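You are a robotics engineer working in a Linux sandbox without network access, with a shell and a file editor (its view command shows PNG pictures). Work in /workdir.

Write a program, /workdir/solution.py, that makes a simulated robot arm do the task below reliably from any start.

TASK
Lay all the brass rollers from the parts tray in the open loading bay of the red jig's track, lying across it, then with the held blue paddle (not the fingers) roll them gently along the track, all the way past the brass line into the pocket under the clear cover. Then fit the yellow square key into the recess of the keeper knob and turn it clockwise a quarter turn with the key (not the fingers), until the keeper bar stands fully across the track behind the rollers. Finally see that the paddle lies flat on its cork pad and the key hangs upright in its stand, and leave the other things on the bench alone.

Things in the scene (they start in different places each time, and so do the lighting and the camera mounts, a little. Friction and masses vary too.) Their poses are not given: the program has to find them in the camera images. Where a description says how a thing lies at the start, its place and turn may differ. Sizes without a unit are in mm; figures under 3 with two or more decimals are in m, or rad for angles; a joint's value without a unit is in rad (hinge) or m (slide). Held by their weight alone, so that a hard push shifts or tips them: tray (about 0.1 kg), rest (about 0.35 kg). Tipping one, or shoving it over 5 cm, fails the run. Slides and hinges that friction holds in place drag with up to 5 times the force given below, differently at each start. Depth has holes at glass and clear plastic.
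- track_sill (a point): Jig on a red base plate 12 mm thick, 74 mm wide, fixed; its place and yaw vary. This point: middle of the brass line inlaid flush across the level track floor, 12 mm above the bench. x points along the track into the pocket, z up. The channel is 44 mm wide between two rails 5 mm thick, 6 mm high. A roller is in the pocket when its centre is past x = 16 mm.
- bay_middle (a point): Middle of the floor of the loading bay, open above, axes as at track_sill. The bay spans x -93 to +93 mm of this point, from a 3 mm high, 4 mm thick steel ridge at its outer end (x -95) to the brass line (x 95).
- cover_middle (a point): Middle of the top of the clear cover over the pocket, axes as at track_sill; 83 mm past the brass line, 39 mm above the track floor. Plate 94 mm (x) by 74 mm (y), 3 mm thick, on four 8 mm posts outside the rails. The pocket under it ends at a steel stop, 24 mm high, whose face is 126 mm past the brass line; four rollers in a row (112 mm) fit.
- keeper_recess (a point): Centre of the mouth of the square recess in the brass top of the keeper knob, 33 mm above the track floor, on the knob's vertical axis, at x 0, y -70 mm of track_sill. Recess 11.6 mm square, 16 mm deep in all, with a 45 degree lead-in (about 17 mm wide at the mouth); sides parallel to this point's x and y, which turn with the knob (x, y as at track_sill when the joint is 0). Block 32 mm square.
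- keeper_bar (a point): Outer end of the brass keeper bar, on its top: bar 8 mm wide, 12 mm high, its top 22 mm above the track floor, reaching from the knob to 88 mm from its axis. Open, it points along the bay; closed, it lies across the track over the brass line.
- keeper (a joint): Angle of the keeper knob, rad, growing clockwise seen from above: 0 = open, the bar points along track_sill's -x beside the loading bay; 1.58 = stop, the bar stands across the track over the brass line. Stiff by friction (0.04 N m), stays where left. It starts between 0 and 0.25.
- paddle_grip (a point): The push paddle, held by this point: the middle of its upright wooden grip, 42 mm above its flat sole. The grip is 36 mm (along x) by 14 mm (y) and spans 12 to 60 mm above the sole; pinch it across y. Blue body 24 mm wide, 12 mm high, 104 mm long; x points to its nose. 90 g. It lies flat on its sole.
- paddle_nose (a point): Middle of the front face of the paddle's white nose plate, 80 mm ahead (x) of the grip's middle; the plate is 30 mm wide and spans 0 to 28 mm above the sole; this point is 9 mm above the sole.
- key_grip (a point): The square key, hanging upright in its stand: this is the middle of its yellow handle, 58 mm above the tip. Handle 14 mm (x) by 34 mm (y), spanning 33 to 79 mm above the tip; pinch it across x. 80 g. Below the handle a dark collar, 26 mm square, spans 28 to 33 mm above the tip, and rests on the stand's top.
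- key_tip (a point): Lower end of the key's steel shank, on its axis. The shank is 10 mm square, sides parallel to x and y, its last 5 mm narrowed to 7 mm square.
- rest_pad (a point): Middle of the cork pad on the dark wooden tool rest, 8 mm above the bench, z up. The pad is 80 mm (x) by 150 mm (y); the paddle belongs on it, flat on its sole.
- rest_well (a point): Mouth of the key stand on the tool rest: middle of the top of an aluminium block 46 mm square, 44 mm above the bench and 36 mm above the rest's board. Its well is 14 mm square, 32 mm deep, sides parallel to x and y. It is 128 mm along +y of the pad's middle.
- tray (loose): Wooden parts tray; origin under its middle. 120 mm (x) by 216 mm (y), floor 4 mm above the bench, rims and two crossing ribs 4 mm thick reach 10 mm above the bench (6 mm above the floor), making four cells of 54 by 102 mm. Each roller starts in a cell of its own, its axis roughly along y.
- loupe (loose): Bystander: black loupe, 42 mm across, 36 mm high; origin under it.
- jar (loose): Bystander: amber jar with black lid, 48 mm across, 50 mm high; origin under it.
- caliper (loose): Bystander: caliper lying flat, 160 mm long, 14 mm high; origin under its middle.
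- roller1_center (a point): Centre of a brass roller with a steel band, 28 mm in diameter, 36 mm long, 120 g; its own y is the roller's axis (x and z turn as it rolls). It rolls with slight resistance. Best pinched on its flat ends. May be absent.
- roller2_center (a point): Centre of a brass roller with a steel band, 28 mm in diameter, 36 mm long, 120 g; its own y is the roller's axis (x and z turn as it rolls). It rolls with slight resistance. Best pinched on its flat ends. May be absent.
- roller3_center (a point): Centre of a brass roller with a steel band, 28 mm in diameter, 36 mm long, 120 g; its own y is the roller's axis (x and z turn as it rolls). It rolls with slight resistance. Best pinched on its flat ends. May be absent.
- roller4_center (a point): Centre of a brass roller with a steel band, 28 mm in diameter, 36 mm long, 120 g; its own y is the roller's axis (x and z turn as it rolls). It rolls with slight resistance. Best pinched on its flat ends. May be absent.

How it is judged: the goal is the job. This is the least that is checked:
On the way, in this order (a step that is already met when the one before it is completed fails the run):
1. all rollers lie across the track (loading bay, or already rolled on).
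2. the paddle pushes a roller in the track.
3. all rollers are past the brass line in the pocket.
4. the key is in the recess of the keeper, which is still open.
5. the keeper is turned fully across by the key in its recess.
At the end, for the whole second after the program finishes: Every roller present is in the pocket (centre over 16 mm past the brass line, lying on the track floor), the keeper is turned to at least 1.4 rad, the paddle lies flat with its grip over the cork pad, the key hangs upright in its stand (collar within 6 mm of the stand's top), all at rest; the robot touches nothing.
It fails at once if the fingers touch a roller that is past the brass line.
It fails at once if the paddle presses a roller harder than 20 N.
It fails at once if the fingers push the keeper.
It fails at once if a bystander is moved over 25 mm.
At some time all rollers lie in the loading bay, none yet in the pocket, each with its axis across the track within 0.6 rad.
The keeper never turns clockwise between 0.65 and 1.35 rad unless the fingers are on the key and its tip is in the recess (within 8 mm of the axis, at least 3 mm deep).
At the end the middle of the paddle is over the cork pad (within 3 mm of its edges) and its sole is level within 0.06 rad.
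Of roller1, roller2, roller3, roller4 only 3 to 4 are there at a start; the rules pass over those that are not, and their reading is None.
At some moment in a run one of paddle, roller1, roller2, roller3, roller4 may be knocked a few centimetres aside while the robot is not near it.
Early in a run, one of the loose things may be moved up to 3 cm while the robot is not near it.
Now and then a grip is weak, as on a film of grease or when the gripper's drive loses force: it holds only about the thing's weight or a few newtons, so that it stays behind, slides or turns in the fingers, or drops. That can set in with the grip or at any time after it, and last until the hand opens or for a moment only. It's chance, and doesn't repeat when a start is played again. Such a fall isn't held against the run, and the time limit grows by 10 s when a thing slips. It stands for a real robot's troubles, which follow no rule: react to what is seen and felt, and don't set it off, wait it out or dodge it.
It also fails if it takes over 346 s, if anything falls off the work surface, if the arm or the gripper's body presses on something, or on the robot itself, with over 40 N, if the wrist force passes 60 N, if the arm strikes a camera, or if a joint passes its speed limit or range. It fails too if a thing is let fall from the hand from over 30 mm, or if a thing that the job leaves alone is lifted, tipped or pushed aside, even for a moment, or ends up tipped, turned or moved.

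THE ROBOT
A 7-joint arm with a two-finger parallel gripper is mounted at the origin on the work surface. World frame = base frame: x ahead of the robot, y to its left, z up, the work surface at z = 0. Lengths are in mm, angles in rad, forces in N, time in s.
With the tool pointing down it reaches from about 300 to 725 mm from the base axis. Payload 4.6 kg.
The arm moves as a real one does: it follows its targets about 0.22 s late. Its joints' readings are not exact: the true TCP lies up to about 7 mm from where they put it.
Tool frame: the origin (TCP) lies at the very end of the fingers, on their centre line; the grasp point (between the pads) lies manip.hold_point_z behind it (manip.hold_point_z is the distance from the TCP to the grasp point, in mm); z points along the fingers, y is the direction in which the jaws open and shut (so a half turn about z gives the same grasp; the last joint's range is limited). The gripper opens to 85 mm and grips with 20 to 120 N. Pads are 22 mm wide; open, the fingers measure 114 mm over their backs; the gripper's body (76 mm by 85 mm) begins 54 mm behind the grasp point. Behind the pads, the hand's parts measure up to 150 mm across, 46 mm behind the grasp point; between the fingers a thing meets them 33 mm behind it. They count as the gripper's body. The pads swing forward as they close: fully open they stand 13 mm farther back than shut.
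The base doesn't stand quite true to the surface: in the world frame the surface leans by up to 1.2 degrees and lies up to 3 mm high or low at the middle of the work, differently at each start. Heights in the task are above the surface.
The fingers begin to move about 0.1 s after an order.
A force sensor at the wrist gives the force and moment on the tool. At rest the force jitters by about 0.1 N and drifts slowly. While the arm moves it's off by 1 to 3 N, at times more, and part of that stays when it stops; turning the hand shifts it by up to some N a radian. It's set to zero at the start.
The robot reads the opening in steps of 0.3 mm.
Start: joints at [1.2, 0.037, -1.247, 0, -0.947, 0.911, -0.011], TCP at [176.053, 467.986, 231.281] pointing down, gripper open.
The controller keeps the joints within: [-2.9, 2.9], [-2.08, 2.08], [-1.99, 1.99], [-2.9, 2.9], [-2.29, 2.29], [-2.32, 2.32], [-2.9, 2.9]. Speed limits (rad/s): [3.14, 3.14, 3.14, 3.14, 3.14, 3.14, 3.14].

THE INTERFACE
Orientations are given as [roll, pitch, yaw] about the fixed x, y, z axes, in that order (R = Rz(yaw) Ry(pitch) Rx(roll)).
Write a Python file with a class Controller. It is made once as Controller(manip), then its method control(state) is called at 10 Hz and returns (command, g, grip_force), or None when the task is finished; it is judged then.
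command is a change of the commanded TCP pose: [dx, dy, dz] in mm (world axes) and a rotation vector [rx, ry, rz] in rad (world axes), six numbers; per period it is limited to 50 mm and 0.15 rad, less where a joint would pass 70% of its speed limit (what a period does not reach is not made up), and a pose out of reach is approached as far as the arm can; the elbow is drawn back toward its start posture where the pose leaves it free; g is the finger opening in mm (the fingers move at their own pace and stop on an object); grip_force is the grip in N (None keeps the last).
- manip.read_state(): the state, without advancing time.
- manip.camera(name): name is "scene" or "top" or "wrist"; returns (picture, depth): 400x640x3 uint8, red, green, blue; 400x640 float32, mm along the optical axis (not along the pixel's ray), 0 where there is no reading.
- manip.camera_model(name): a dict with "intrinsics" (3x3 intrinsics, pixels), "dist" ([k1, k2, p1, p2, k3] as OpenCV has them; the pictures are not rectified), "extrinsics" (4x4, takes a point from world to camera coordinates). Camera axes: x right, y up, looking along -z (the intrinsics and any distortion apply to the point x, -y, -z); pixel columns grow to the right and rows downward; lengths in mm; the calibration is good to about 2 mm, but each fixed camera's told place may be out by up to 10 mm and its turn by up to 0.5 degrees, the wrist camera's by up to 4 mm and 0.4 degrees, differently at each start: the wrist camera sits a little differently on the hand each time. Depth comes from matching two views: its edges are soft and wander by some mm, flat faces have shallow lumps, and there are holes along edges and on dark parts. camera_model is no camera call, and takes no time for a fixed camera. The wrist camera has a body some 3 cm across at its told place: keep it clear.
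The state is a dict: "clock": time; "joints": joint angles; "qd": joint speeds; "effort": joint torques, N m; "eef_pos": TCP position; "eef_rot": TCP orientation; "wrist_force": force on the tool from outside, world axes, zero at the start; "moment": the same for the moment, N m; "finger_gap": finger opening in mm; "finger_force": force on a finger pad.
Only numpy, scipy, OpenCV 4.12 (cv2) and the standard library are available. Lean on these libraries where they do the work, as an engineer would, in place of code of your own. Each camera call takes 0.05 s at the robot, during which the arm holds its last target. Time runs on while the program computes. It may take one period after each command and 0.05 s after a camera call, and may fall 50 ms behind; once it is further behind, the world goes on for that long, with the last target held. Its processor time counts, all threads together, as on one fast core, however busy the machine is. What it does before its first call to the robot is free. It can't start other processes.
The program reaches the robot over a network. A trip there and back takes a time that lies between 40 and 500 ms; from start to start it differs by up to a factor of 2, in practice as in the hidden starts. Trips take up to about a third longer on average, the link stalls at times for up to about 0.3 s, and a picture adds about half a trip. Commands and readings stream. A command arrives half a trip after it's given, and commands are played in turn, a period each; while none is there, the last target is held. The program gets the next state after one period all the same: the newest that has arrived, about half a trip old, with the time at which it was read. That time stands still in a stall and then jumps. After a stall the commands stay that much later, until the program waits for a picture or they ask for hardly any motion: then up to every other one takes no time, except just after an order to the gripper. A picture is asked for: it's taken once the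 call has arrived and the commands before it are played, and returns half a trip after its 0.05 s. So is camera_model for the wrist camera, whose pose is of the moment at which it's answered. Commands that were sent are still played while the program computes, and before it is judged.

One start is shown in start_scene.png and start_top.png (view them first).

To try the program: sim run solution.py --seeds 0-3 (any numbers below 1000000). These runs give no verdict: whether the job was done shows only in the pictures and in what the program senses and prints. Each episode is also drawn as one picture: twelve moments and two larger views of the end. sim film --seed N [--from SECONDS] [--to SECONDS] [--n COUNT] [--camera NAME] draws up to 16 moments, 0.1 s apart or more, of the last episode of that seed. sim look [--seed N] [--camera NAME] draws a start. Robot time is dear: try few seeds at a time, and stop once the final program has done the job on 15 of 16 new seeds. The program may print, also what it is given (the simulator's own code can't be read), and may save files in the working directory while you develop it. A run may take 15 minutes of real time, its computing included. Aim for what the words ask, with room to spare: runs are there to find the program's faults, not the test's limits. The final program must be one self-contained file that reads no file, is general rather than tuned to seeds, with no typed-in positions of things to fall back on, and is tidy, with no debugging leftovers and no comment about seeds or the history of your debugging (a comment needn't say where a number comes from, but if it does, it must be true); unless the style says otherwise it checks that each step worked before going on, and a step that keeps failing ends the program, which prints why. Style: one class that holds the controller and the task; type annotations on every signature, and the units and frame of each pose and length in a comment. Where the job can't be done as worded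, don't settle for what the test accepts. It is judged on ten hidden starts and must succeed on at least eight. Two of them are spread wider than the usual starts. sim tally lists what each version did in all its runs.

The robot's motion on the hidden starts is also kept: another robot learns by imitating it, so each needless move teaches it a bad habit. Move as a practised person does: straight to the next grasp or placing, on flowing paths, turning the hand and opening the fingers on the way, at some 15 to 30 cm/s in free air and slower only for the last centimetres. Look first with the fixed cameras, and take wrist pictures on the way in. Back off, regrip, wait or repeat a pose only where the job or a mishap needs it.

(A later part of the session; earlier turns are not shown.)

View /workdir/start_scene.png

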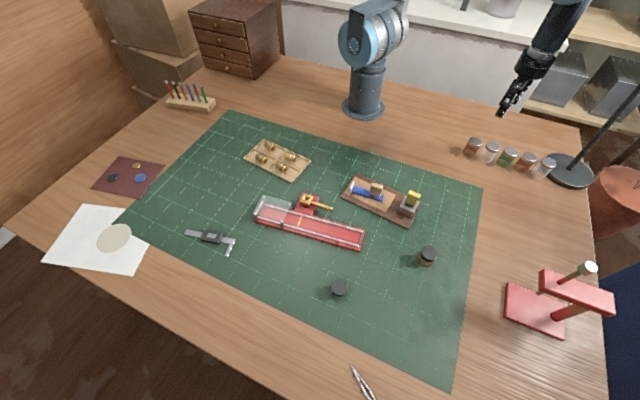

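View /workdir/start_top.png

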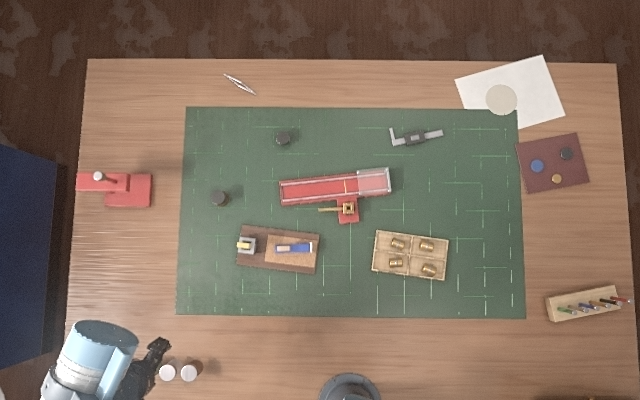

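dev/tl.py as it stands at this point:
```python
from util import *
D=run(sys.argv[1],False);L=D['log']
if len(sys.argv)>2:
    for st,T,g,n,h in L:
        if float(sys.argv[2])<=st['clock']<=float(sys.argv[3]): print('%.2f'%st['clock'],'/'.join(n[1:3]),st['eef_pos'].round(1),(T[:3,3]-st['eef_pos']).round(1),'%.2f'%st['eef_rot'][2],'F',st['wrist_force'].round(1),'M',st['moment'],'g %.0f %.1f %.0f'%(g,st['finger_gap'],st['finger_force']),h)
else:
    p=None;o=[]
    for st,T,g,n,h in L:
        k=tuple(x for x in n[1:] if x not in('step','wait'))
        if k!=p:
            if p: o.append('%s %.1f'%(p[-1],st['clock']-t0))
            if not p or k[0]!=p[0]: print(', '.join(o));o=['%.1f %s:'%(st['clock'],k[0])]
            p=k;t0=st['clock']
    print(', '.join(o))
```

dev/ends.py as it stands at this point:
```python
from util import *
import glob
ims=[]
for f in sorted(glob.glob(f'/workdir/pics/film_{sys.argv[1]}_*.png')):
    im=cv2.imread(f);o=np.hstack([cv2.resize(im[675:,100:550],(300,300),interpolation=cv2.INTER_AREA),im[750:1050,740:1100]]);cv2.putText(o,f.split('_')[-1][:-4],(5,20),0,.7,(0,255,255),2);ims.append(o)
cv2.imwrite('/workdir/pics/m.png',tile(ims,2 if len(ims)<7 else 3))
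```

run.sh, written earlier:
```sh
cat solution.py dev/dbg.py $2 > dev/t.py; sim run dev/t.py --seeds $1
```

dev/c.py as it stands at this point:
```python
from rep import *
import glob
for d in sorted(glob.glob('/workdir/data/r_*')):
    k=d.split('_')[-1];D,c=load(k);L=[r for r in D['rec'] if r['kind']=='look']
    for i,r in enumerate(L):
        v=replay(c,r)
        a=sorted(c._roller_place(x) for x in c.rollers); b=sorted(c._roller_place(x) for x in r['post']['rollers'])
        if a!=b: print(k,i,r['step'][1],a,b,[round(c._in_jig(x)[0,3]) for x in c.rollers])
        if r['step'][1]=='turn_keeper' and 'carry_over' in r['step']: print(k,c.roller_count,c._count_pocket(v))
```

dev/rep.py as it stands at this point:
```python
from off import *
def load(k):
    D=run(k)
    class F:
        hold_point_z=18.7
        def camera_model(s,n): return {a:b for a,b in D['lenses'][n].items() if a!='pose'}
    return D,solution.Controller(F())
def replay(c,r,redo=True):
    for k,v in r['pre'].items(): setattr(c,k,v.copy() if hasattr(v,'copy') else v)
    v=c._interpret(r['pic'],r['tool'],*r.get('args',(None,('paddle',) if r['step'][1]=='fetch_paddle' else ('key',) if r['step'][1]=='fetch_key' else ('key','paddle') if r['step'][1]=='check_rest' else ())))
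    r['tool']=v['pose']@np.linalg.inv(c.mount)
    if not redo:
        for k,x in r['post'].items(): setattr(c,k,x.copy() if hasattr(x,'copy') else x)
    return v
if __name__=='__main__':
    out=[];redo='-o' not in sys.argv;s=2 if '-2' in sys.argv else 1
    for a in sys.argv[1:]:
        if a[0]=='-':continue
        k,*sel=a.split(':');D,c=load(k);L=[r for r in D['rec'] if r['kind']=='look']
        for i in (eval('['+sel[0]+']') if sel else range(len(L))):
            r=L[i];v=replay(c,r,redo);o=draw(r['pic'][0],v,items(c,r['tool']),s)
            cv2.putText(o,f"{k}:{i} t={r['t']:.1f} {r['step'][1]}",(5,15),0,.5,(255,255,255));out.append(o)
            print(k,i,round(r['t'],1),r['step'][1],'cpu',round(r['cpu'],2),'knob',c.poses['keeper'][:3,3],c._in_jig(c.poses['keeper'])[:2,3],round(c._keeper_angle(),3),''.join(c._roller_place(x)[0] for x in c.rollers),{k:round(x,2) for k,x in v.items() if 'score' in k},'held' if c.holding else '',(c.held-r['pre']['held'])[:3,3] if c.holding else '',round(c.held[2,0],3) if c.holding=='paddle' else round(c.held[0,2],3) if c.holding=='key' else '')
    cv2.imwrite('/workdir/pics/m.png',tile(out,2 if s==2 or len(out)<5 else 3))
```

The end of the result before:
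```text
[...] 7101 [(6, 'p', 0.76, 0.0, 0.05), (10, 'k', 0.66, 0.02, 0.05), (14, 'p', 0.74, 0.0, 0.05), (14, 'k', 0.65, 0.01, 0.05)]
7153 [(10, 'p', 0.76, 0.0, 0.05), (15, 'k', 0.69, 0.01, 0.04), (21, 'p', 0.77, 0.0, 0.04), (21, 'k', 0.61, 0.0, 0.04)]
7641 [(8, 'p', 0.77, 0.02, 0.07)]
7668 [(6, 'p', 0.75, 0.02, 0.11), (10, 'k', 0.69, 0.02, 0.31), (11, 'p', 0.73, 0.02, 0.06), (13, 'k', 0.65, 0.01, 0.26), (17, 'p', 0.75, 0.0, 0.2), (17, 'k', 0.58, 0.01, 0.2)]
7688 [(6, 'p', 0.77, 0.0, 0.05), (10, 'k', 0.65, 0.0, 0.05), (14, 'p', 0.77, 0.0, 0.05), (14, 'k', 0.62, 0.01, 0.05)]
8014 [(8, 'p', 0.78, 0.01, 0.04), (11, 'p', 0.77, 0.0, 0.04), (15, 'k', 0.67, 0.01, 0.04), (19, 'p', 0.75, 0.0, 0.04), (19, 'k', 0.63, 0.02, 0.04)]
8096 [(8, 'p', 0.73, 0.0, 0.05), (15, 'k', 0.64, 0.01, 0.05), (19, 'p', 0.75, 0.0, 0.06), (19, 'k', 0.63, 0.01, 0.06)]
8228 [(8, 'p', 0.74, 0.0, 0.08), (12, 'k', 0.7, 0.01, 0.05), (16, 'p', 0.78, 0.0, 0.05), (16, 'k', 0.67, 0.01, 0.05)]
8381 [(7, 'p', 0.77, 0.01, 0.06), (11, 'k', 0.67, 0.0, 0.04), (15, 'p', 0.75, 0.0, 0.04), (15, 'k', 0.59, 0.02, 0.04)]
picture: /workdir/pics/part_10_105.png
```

```bash
cd /workdir/dev; cat > cl.py <<'EOF'
from rep import *
import glob
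for d in sorted(glob.glob('/workdir/data/r_*')):
    k=d.split('_')[-1];D,c=load(k);L=[r for r in D['rec'] if r['kind']=='look'];o=[]
    for i,r in enumerate(L):
        if r['step'][1] in('fetch_paddle','fetch_key'):
            v=replay(c,r);n=r['step'][1][6:]
            if n not in c.poses or c.poses[n][2,2]<.7: continue
            pose=c.poses[n]
            seen = v["points"][v["scene"] & (v["height"] > 2.5)][::3]
            seen = seen[np.linalg.norm(seen - pose[:3, 3], axis=1) < 220.0]
            seen = seen[c._distance(n, pose, seen) > 4.0]
            tool=min(c._grasps(n,pose),key=lambda w:c._effort(w[0]))[0]
            kn=np.vstack([c._solids(n),c._apply(pose,c.skins[n][0])])
            a=[c._clashes(seen,tool,g) for g in (40,22)]
            o.append((i,n[0],a,[c._clashes(kn,tool,g) for g in (40,22)]))
            if k=='8381': print(n,r['t'],r['cpu'],(np.linalg.inv(c.poses['rest'])@r['pre']['poses']['paddle'])[:3].round(2), (np.linalg.inv(c.poses['rest'])@c.poses['key'])[:3].round(2))
    print(k,o)
EOF
python3 cl.py; cd ..;python3 dev/rep.py 8381:4,6,7,8 8096:9,12 -o
```

View /workdir/pics/m.png

```text
3861 [(7, 'p', [0, 0], [0, 0]), (12, 'p', [0, 0], [0, 0]), (16, 'k', [0, 0], [0, 0]), (21, 'k', [0, 0], [0, 0])]
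4639 [(8, 'p', [0, 0], [0, 0]), (12, 'k', [0, 0], [0, 0]), (13, 'p', [0, 0], [0, 0]), (17, 'k', [0, 0], [0, 0])]
4717 [(8, 'p', [0, 0], [0, 0]), (16, 'k', [0, 0], [0, 0])]
4800 [(6, 'p', [0, 0], [0, 0]), (10, 'k', [0, 0], [0, 0]), (13, 'k', [0, 0], [0, 0])]
5614 [(8, 'p', [0, 0], [0, 0]), (13, 'p', [0, 0], [0, 0]), (17, 'k', [0, 0], [0, 0])]
5787 [(8, 'p', [0, 0], [0, 0]), (12, 'k', [0, 0], [0, 0])]
6419 [(6, 'p', [0, 0], [0, 0]), (9, 'p', [0, 0], [0, 0]), (13, 'k', [0, 0], [0, 0]), (16, 'k', [0, 0], [0, 0]), (19, 'p', [0, 0], [0, 0]), (21, 'k', [0, 0], [0, 0]), (22, 'k', [0, 0], [0, 0])]
6565 [(6, 'p', [0, 0], [0, 0]), (10, 'k', [0, 0], [0, 0])]
7074 [(6, 'p', [0, 0], [0, 0]), (10, 'k', [0, 0], [0, 0]), (14, 'p', [0, 0], [0, 0])]
7101 [(6, 'p', [0, 0], [0, 0]), (10, 'k', [0, 0], [0, 0])]
7153 [(10, 'p', [0, 0], [0, 0]), (15, 'k', [0, 0], [0, 0])]
7641 [(8, 'p', [0, 0], [0, 0])]
7668 [(6, 'p', [0, 0], [0, 0]), (10, 'k', [0, 0], [0, 0]), (11, 'p', [0, 0], [0, 0]), (13, 'k', [0, 0], [0, 0])]
7688 [(6, 'p', [0, 0], [0, 0]), (10, 'k', [0, 0], [0, 0])]
8014 [(8, 'p', [0, 0], [0, 0]), (11, 'p', [0, 0], [0, 0]), (15, 'k', [0, 0], [0, 0])]
8096 [(8, 'p', [0, 0], [0, 0]), (15, 'k', [0, 0], [0, 0])]
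8228 [(8, 'p', [0, 0], [0, 0]), (12, 'k', [0, 0], [0, 0])]
paddle 33.6333 0.05692022200000002 [[ 0.08  1.   -0.01  2.03]
 [-1.    0.08  0.   22.88]
 [ 0.    0.01  1.   -2.16]] [[  1.  -0.   0.   0.]
 [  0.   1.   0. 128.]
 [ -0.   0.   1.   8.]]
key 48.5167 0.03899793499999982 [[-0.    1.    0.   -0.83]
 [-1.   -0.    0.   22.07]
 [ 0.   -0.    1.    0.26]] [[  1.     0.02   0.    -0.05]
 [ -0.02   1.     0.   127.61]
 [ -0.     0.     1.     7.88]]
8381 [(7, 'p', [0, 0], [0, 0]), (11, 'k', [0, 0], [0, 0])]
8381 4 21.3 lay_roller cpu 0.06 knob [648.44  -9.83  51.45] [  0. -70.] 0.098 bl {} held [-1.08  0.    0.67] 
8381 6 30.4 lay_roller cpu 0.06 knob [649.03 -10.58  51.34] [  0. -70.] 0.095 bb {} held [-0.38 -0.    0.59] 
8381 7 33.6 fetch_paddle cpu 0.06 knob [648.94 -10.62  53.92] [  0. -70.] 0.095 bbb {}   
8381 8 37.7 push_rollers cpu 0.05 knob [651.49  -9.85  51.02] [  0. -70.] 0.095 bbb {} held [-0.38 -0.    0.31] 0.004
8096 9 41.8 push_rollers cpu 0.06 knob [627.88   0.61  50.03] [  0. -70.] 0.201 bbbb {} held [-0.19  0.    0.6 ] 0.0
8096 12 54.1 push_rollers cpu 0.08 knob [626.63   0.01  49.4 ] [  0. -70.] 0.202 bppp {} held [-0.15  0.    0.04] 0.001
```

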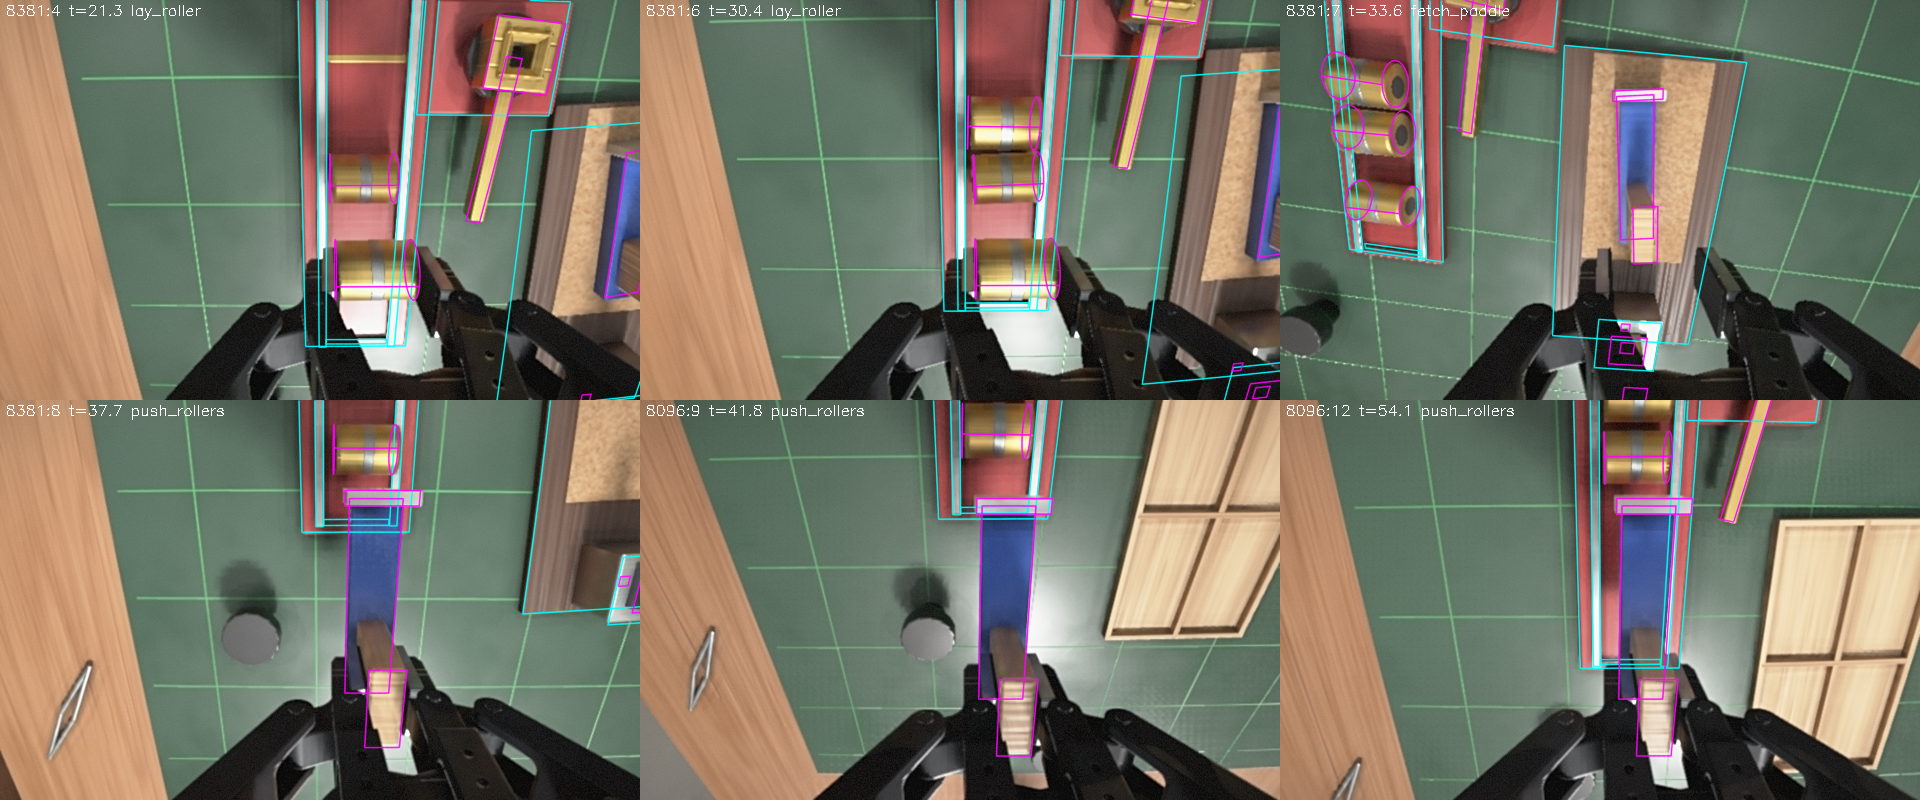

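```bash
cd /workdir; sh run.sh 105-105; python3 dev/tl.py 8381 | tail -10
```

```text
seed 105: ran (61.71 s, 0.72 s of it while the program computed)
  peaks (forces smoothed over 0.04 s; joint_speed as a share of its limit): {'wrist_N': 13.41, 'joint_speed': 0.56}
  printed:
    log 8381
    Done: rollers in the pocket, keeper shut, paddle and key put away
seed 105 drawn, picture: /workdir/pics/film_63_105.png
1 run
14.6 lay_roller:, glide 2.1, settle 0.5, glide 1.0, settle 0.4, release 0.2
18.7 fetch_roller:, glide 2.2, settle 0.5, glide 1.2, settle 0.3, grasp 0.5
23.4 lay_roller:, glide 2.3, settle 0.5, glide 1.0, settle 0.4, release 0.2
27.8 fetch_paddle:, glide 1.3, settle 0.5, glide 1.2, settle 0.3, grasp 0.4
31.6 push_rollers:, glide 1.6, settle 0.5, glide 5.3, settle 0.3
39.3 stow_paddle:, glide 1.9, settle 0.3, glide 0.9, settle 0.6, release 0.2
43.1 fetch_key:, glide 1.1, settle 0.5, glide 1.1, settle 0.3, grasp 0.5
46.6 turn_keeper:, glide 1.7, settle 0.5, glide 1.0, insert 1.2, twist 2.2, settle 0.4, twist 0.6
54.1 stow_key:, glide 1.5, settle 0.5, glide 0.8, insert 1.6, release 0.2
58.8 check_rest:, glide 0.9
```

```bash
cd /workdir; python3 - <<'EOF'
import cv2,numpy as np
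a=cv2.imread('pics/film_56_105.png')
def fr(im,k): return cv2.resize(im[225*(k//4)+60:225*(k//4)+160,300*(k%4)+100:300*(k%4)+210],None,fx=5,fy=5,interpolation=cv2.INTER_CUBIC)
cv2.imwrite('pics/m.png',np.vstack([np.hstack([fr(a,k) for k in ks]) for ks in ((5,6,7),(8,9,10))]))
EOF
cd dev; cat > jit.py <<'EOF'
from rep import *
D,c=load('8381');L=[r for r in D['rec'] if r['kind']=='look']
rng=np.random.default_rng(0)
for i,r in enumerate(L):
    if r['step'][1] not in('fetch_paddle','stow_paddle','fetch_key','lay_roller'): continue
    P0={k:v.copy() for k,v in r['pre']['poses'].items()};T0=r['tool'].copy();o=[]
    for t in range(25):
        r['tool']=c._pose(rng.normal(0,2,3))@T0;r['pre']['poses']={k:v.copy() for k,v in P0.items()}
        if r['step'][1]=='fetch_paddle':
            for n in('paddle',): r['pre']['poses'][n]=P0[n]@c._pose(rng.normal(0,(8,4,2)),(0,0,rng.normal(0,.05)))
        v=replay(c,r);R=np.linalg.inv(c.poses['rest'])
        o.append([*(R@c.poses['paddle'])[:3,3],(R@c.poses['paddle'])[2,2],*(R@c.poses['key'])[:3,3],(R@c.poses['key'])[2,2]] if 'paddle' in c.poses and 'key' in c.poses else [999]*8)
    o=np.array(o);print(i,r['step'][1],np.median(o,0),'\n     min',o.min(0),'\n     max',o.max(0))
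EOF
python3 jit.py
```

View /workdir/pics/m.png

```text
1 lay_roller [-10.05  12.51  -1.17   1.     0.   128.     8.     1.  ] 
     min [-14.82   9.71  -2.91   1.    -0.   128.     8.     1.  ] 
     max [ -2.59  21.73  -1.16   1.     0.   128.     8.     1.  ]
3 lay_roller [-10.15  12.51  -1.17   1.     0.   128.     8.     1.  ] 
     min [-10.15  12.51  -1.17   1.     0.   128.     8.     1.  ] 
     max [-10.15  12.51  -1.17   1.     0.   128.     8.     1.  ]
5 lay_roller [-10.15  12.51  -1.17   1.     0.   128.     8.     1.  ] 
     min [-10.15  12.51  -1.17   1.     0.   128.     8.     1.  ] 
     max [-10.15  12.51  -1.17   1.     0.   128.     8.     1.  ]
6 fetch_paddle [  2.58  25.06  -0.35   1.     0.   128.     8.     1.  ] 
     min [  2.04  24.97  -0.39   1.     0.   128.     8.     1.  ] 
     max [  4.23  25.2   -0.34   1.     0.   128.     8.     1.  ]
9 stow_paddle [  2.41  25.07  -0.35   1.     0.   128.     8.     1.  ] 
     min [  2.41  25.07  -0.35   1.     0.   128.     8.     1.  ] 
     max [  2.41  25.07  -0.35   1.     0.   128.     8.     1.  ]
10 fetch_key [  0.    23.     0.     1.     0.12 127.42   7.8    1.  ] 
     min [ -0.    23.    -0.     1.    -0.61 127.26   7.79   1.  ] 
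     max [  0.    23.     0.     1.     0.45 127.57   7.81   1.  ]
```

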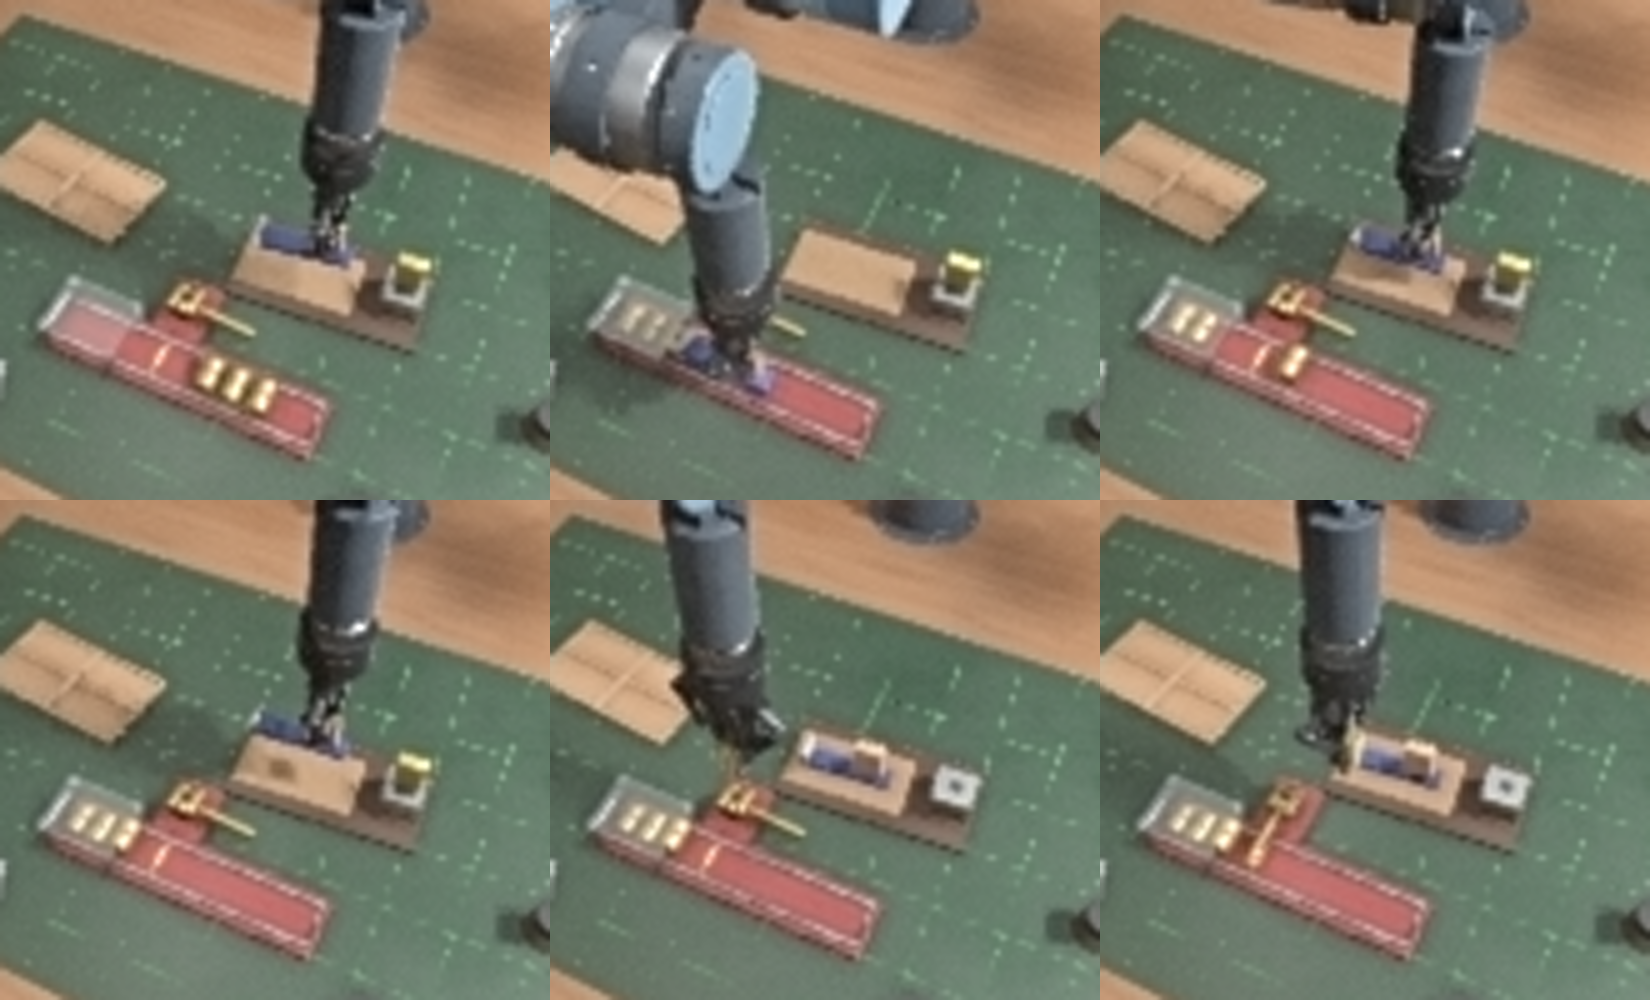

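```bash
cd /workdir && awk 'length>120{print FNR": "length}' solution.py; md5sum solution.py; sim run solution.py --seeds 112-115 | grep -v drawn; sim tally | tail -1; n=$(ls -t pics | grep film | head -1 | cut -d_ -f2); echo $n; python3 dev/ends.py $n
```

View /workdir/pics/m.png

```text
748ade972c0c5929a6c5cea3b18b79e9  solution.py
seed 112: ran (73.61 s, 0.93 s of it while the program computed)
  peaks (forces smoothed over 0.04 s; joint_speed as a share of its limit): {'wrist_N': 13.14, 'joint_speed': 0.41}
  printed:
    8.8 s, lay roller: the grip faltered
    Done: rollers in the pocket, keeper shut, paddle and key put away
seed 113: ran (63.78 s, 0.62 s of it while the program computed)
  peaks (forces smoothed over 0.04 s; joint_speed as a share of its limit): {'wrist_N': 13.81, 'joint_speed': 0.6}
  printed:
    Done: rollers in the pocket, keeper shut, paddle and key put away
seed 114: ran (59.19 s, 0.61 s of it while the program computed)
  peaks (forces smoothed over 0.04 s; joint_speed as a share of its limit): {'wrist_N': 14.15, 'joint_speed': 0.46}
  printed:
    Done: rollers in the pocket, keeper shut, paddle and key put away
seed 115: ran (66.12 s, 0.58 s of it while the program computed)
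  peaks (forces smoothed over 0.04 s; joint_speed as a share of its limit): {'wrist_N': 13.73, 'joint_speed': 0.56}
  printed:
    24.1 s, lay roller: the roller slipped out of the fingers
    Done: rollers in the pocket, keeper shut, paddle and key put away
4 run
version 22, solution.py as it stands: 4 runs, on seeds 112-115; peak wrist force 14 N, highest fall 1 mm, largest shift of a thing to be left alone 0 mm
67
```

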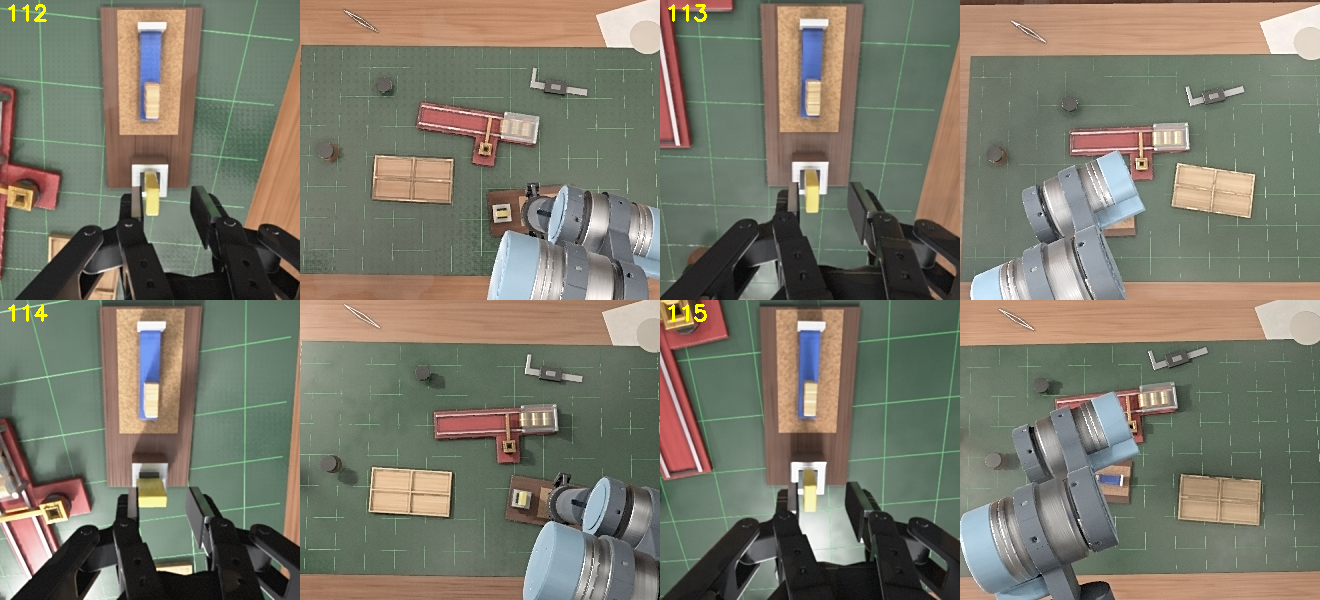

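```bash
cd /workdir && cat > dev/strip.py <<'EOF'
import cv2,numpy as np,glob,sys
rows=[]
for s in sys.argv[1:]:
    im=cv2.imread(sorted(glob.glob(f'/workdir/pics/film_*_{s}.png'),key=lambda f:int(f.split('_')[-2]))[-1]);o=[]
    for k in range(12):
        t=im[225*(k//4):225*(k//4)+225,300*(k%4):300*(k%4)+300]
        u=cv2.resize(t[72:162,88:212],None,fx=2.5,fy=2.5,interpolation=cv2.INTER_CUBIC);u[:12,:70]=t[:12,:70];cv2.putText(u,s,(250,18),0,.6,(0,255,255),2);o.append(u)
    rows+=[np.hstack(o[:6]),np.hstack(o[6:])]
cv2.imwrite('/workdir/pics/m2.png',np.vstack(rows))
EOF
python3 dev/strip.py 112 113 115; sim run solution.py --seeds 116-119 | grep -v drawn; sim tally | tail -1; n=$(ls -t pics | grep film | head -1 | cut -d_ -f2); python3 dev/ends.py $n
```

View /workdir/pics/m2.png

View /workdir/pics/m.png

```text
seed 116: ran (65.43 s, 0.85 s of it while the program computed)
  peaks (forces smoothed over 0.04 s; joint_speed as a share of its limit): {'wrist_N': 14.83, 'joint_speed': 0.58}
  printed:
    31.3 s, push rollers: the paddle slipped out of the fingers
    Done: rollers in the pocket, keeper shut, paddle and key put away
seed 117: ran (78.57 s, 0.71 s of it while the program computed)
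  peaks (forces smoothed over 0.04 s; joint_speed as a share of its limit): {'wrist_N': 12.79, 'joint_speed': 0.58}
  printed:
    16.8 s, lay roller: the roller slipped out of the fingers
    Done: rollers in the pocket, keeper shut, paddle and key put away
seed 118: ran (62.38 s, 0.88 s of it while the program computed)
  peaks (forces smoothed over 0.04 s; joint_speed as a share of its limit): {'wrist_N': 14.76, 'joint_speed': 0.59}
  printed:
    41.5 s, stow paddle: the rest cannot be made out
    Done: rollers in the pocket, keeper shut, paddle and key put away
seed 119: ran (59.98 s, 0.51 s of it while the program computed)
  peaks (forces smoothed over 0.04 s; joint_speed as a share of its limit): {'wrist_N': 13.73, 'joint_speed': 0.43}
  printed:
    Done: rollers in the pocket, keeper shut, paddle and key put away
4 run
version 22, solution.py as it stands: 8 runs, on seeds 112-119; peak wrist force 15 N, highest fall 1 mm, largest shift of a thing to be left alone 0 mm
```

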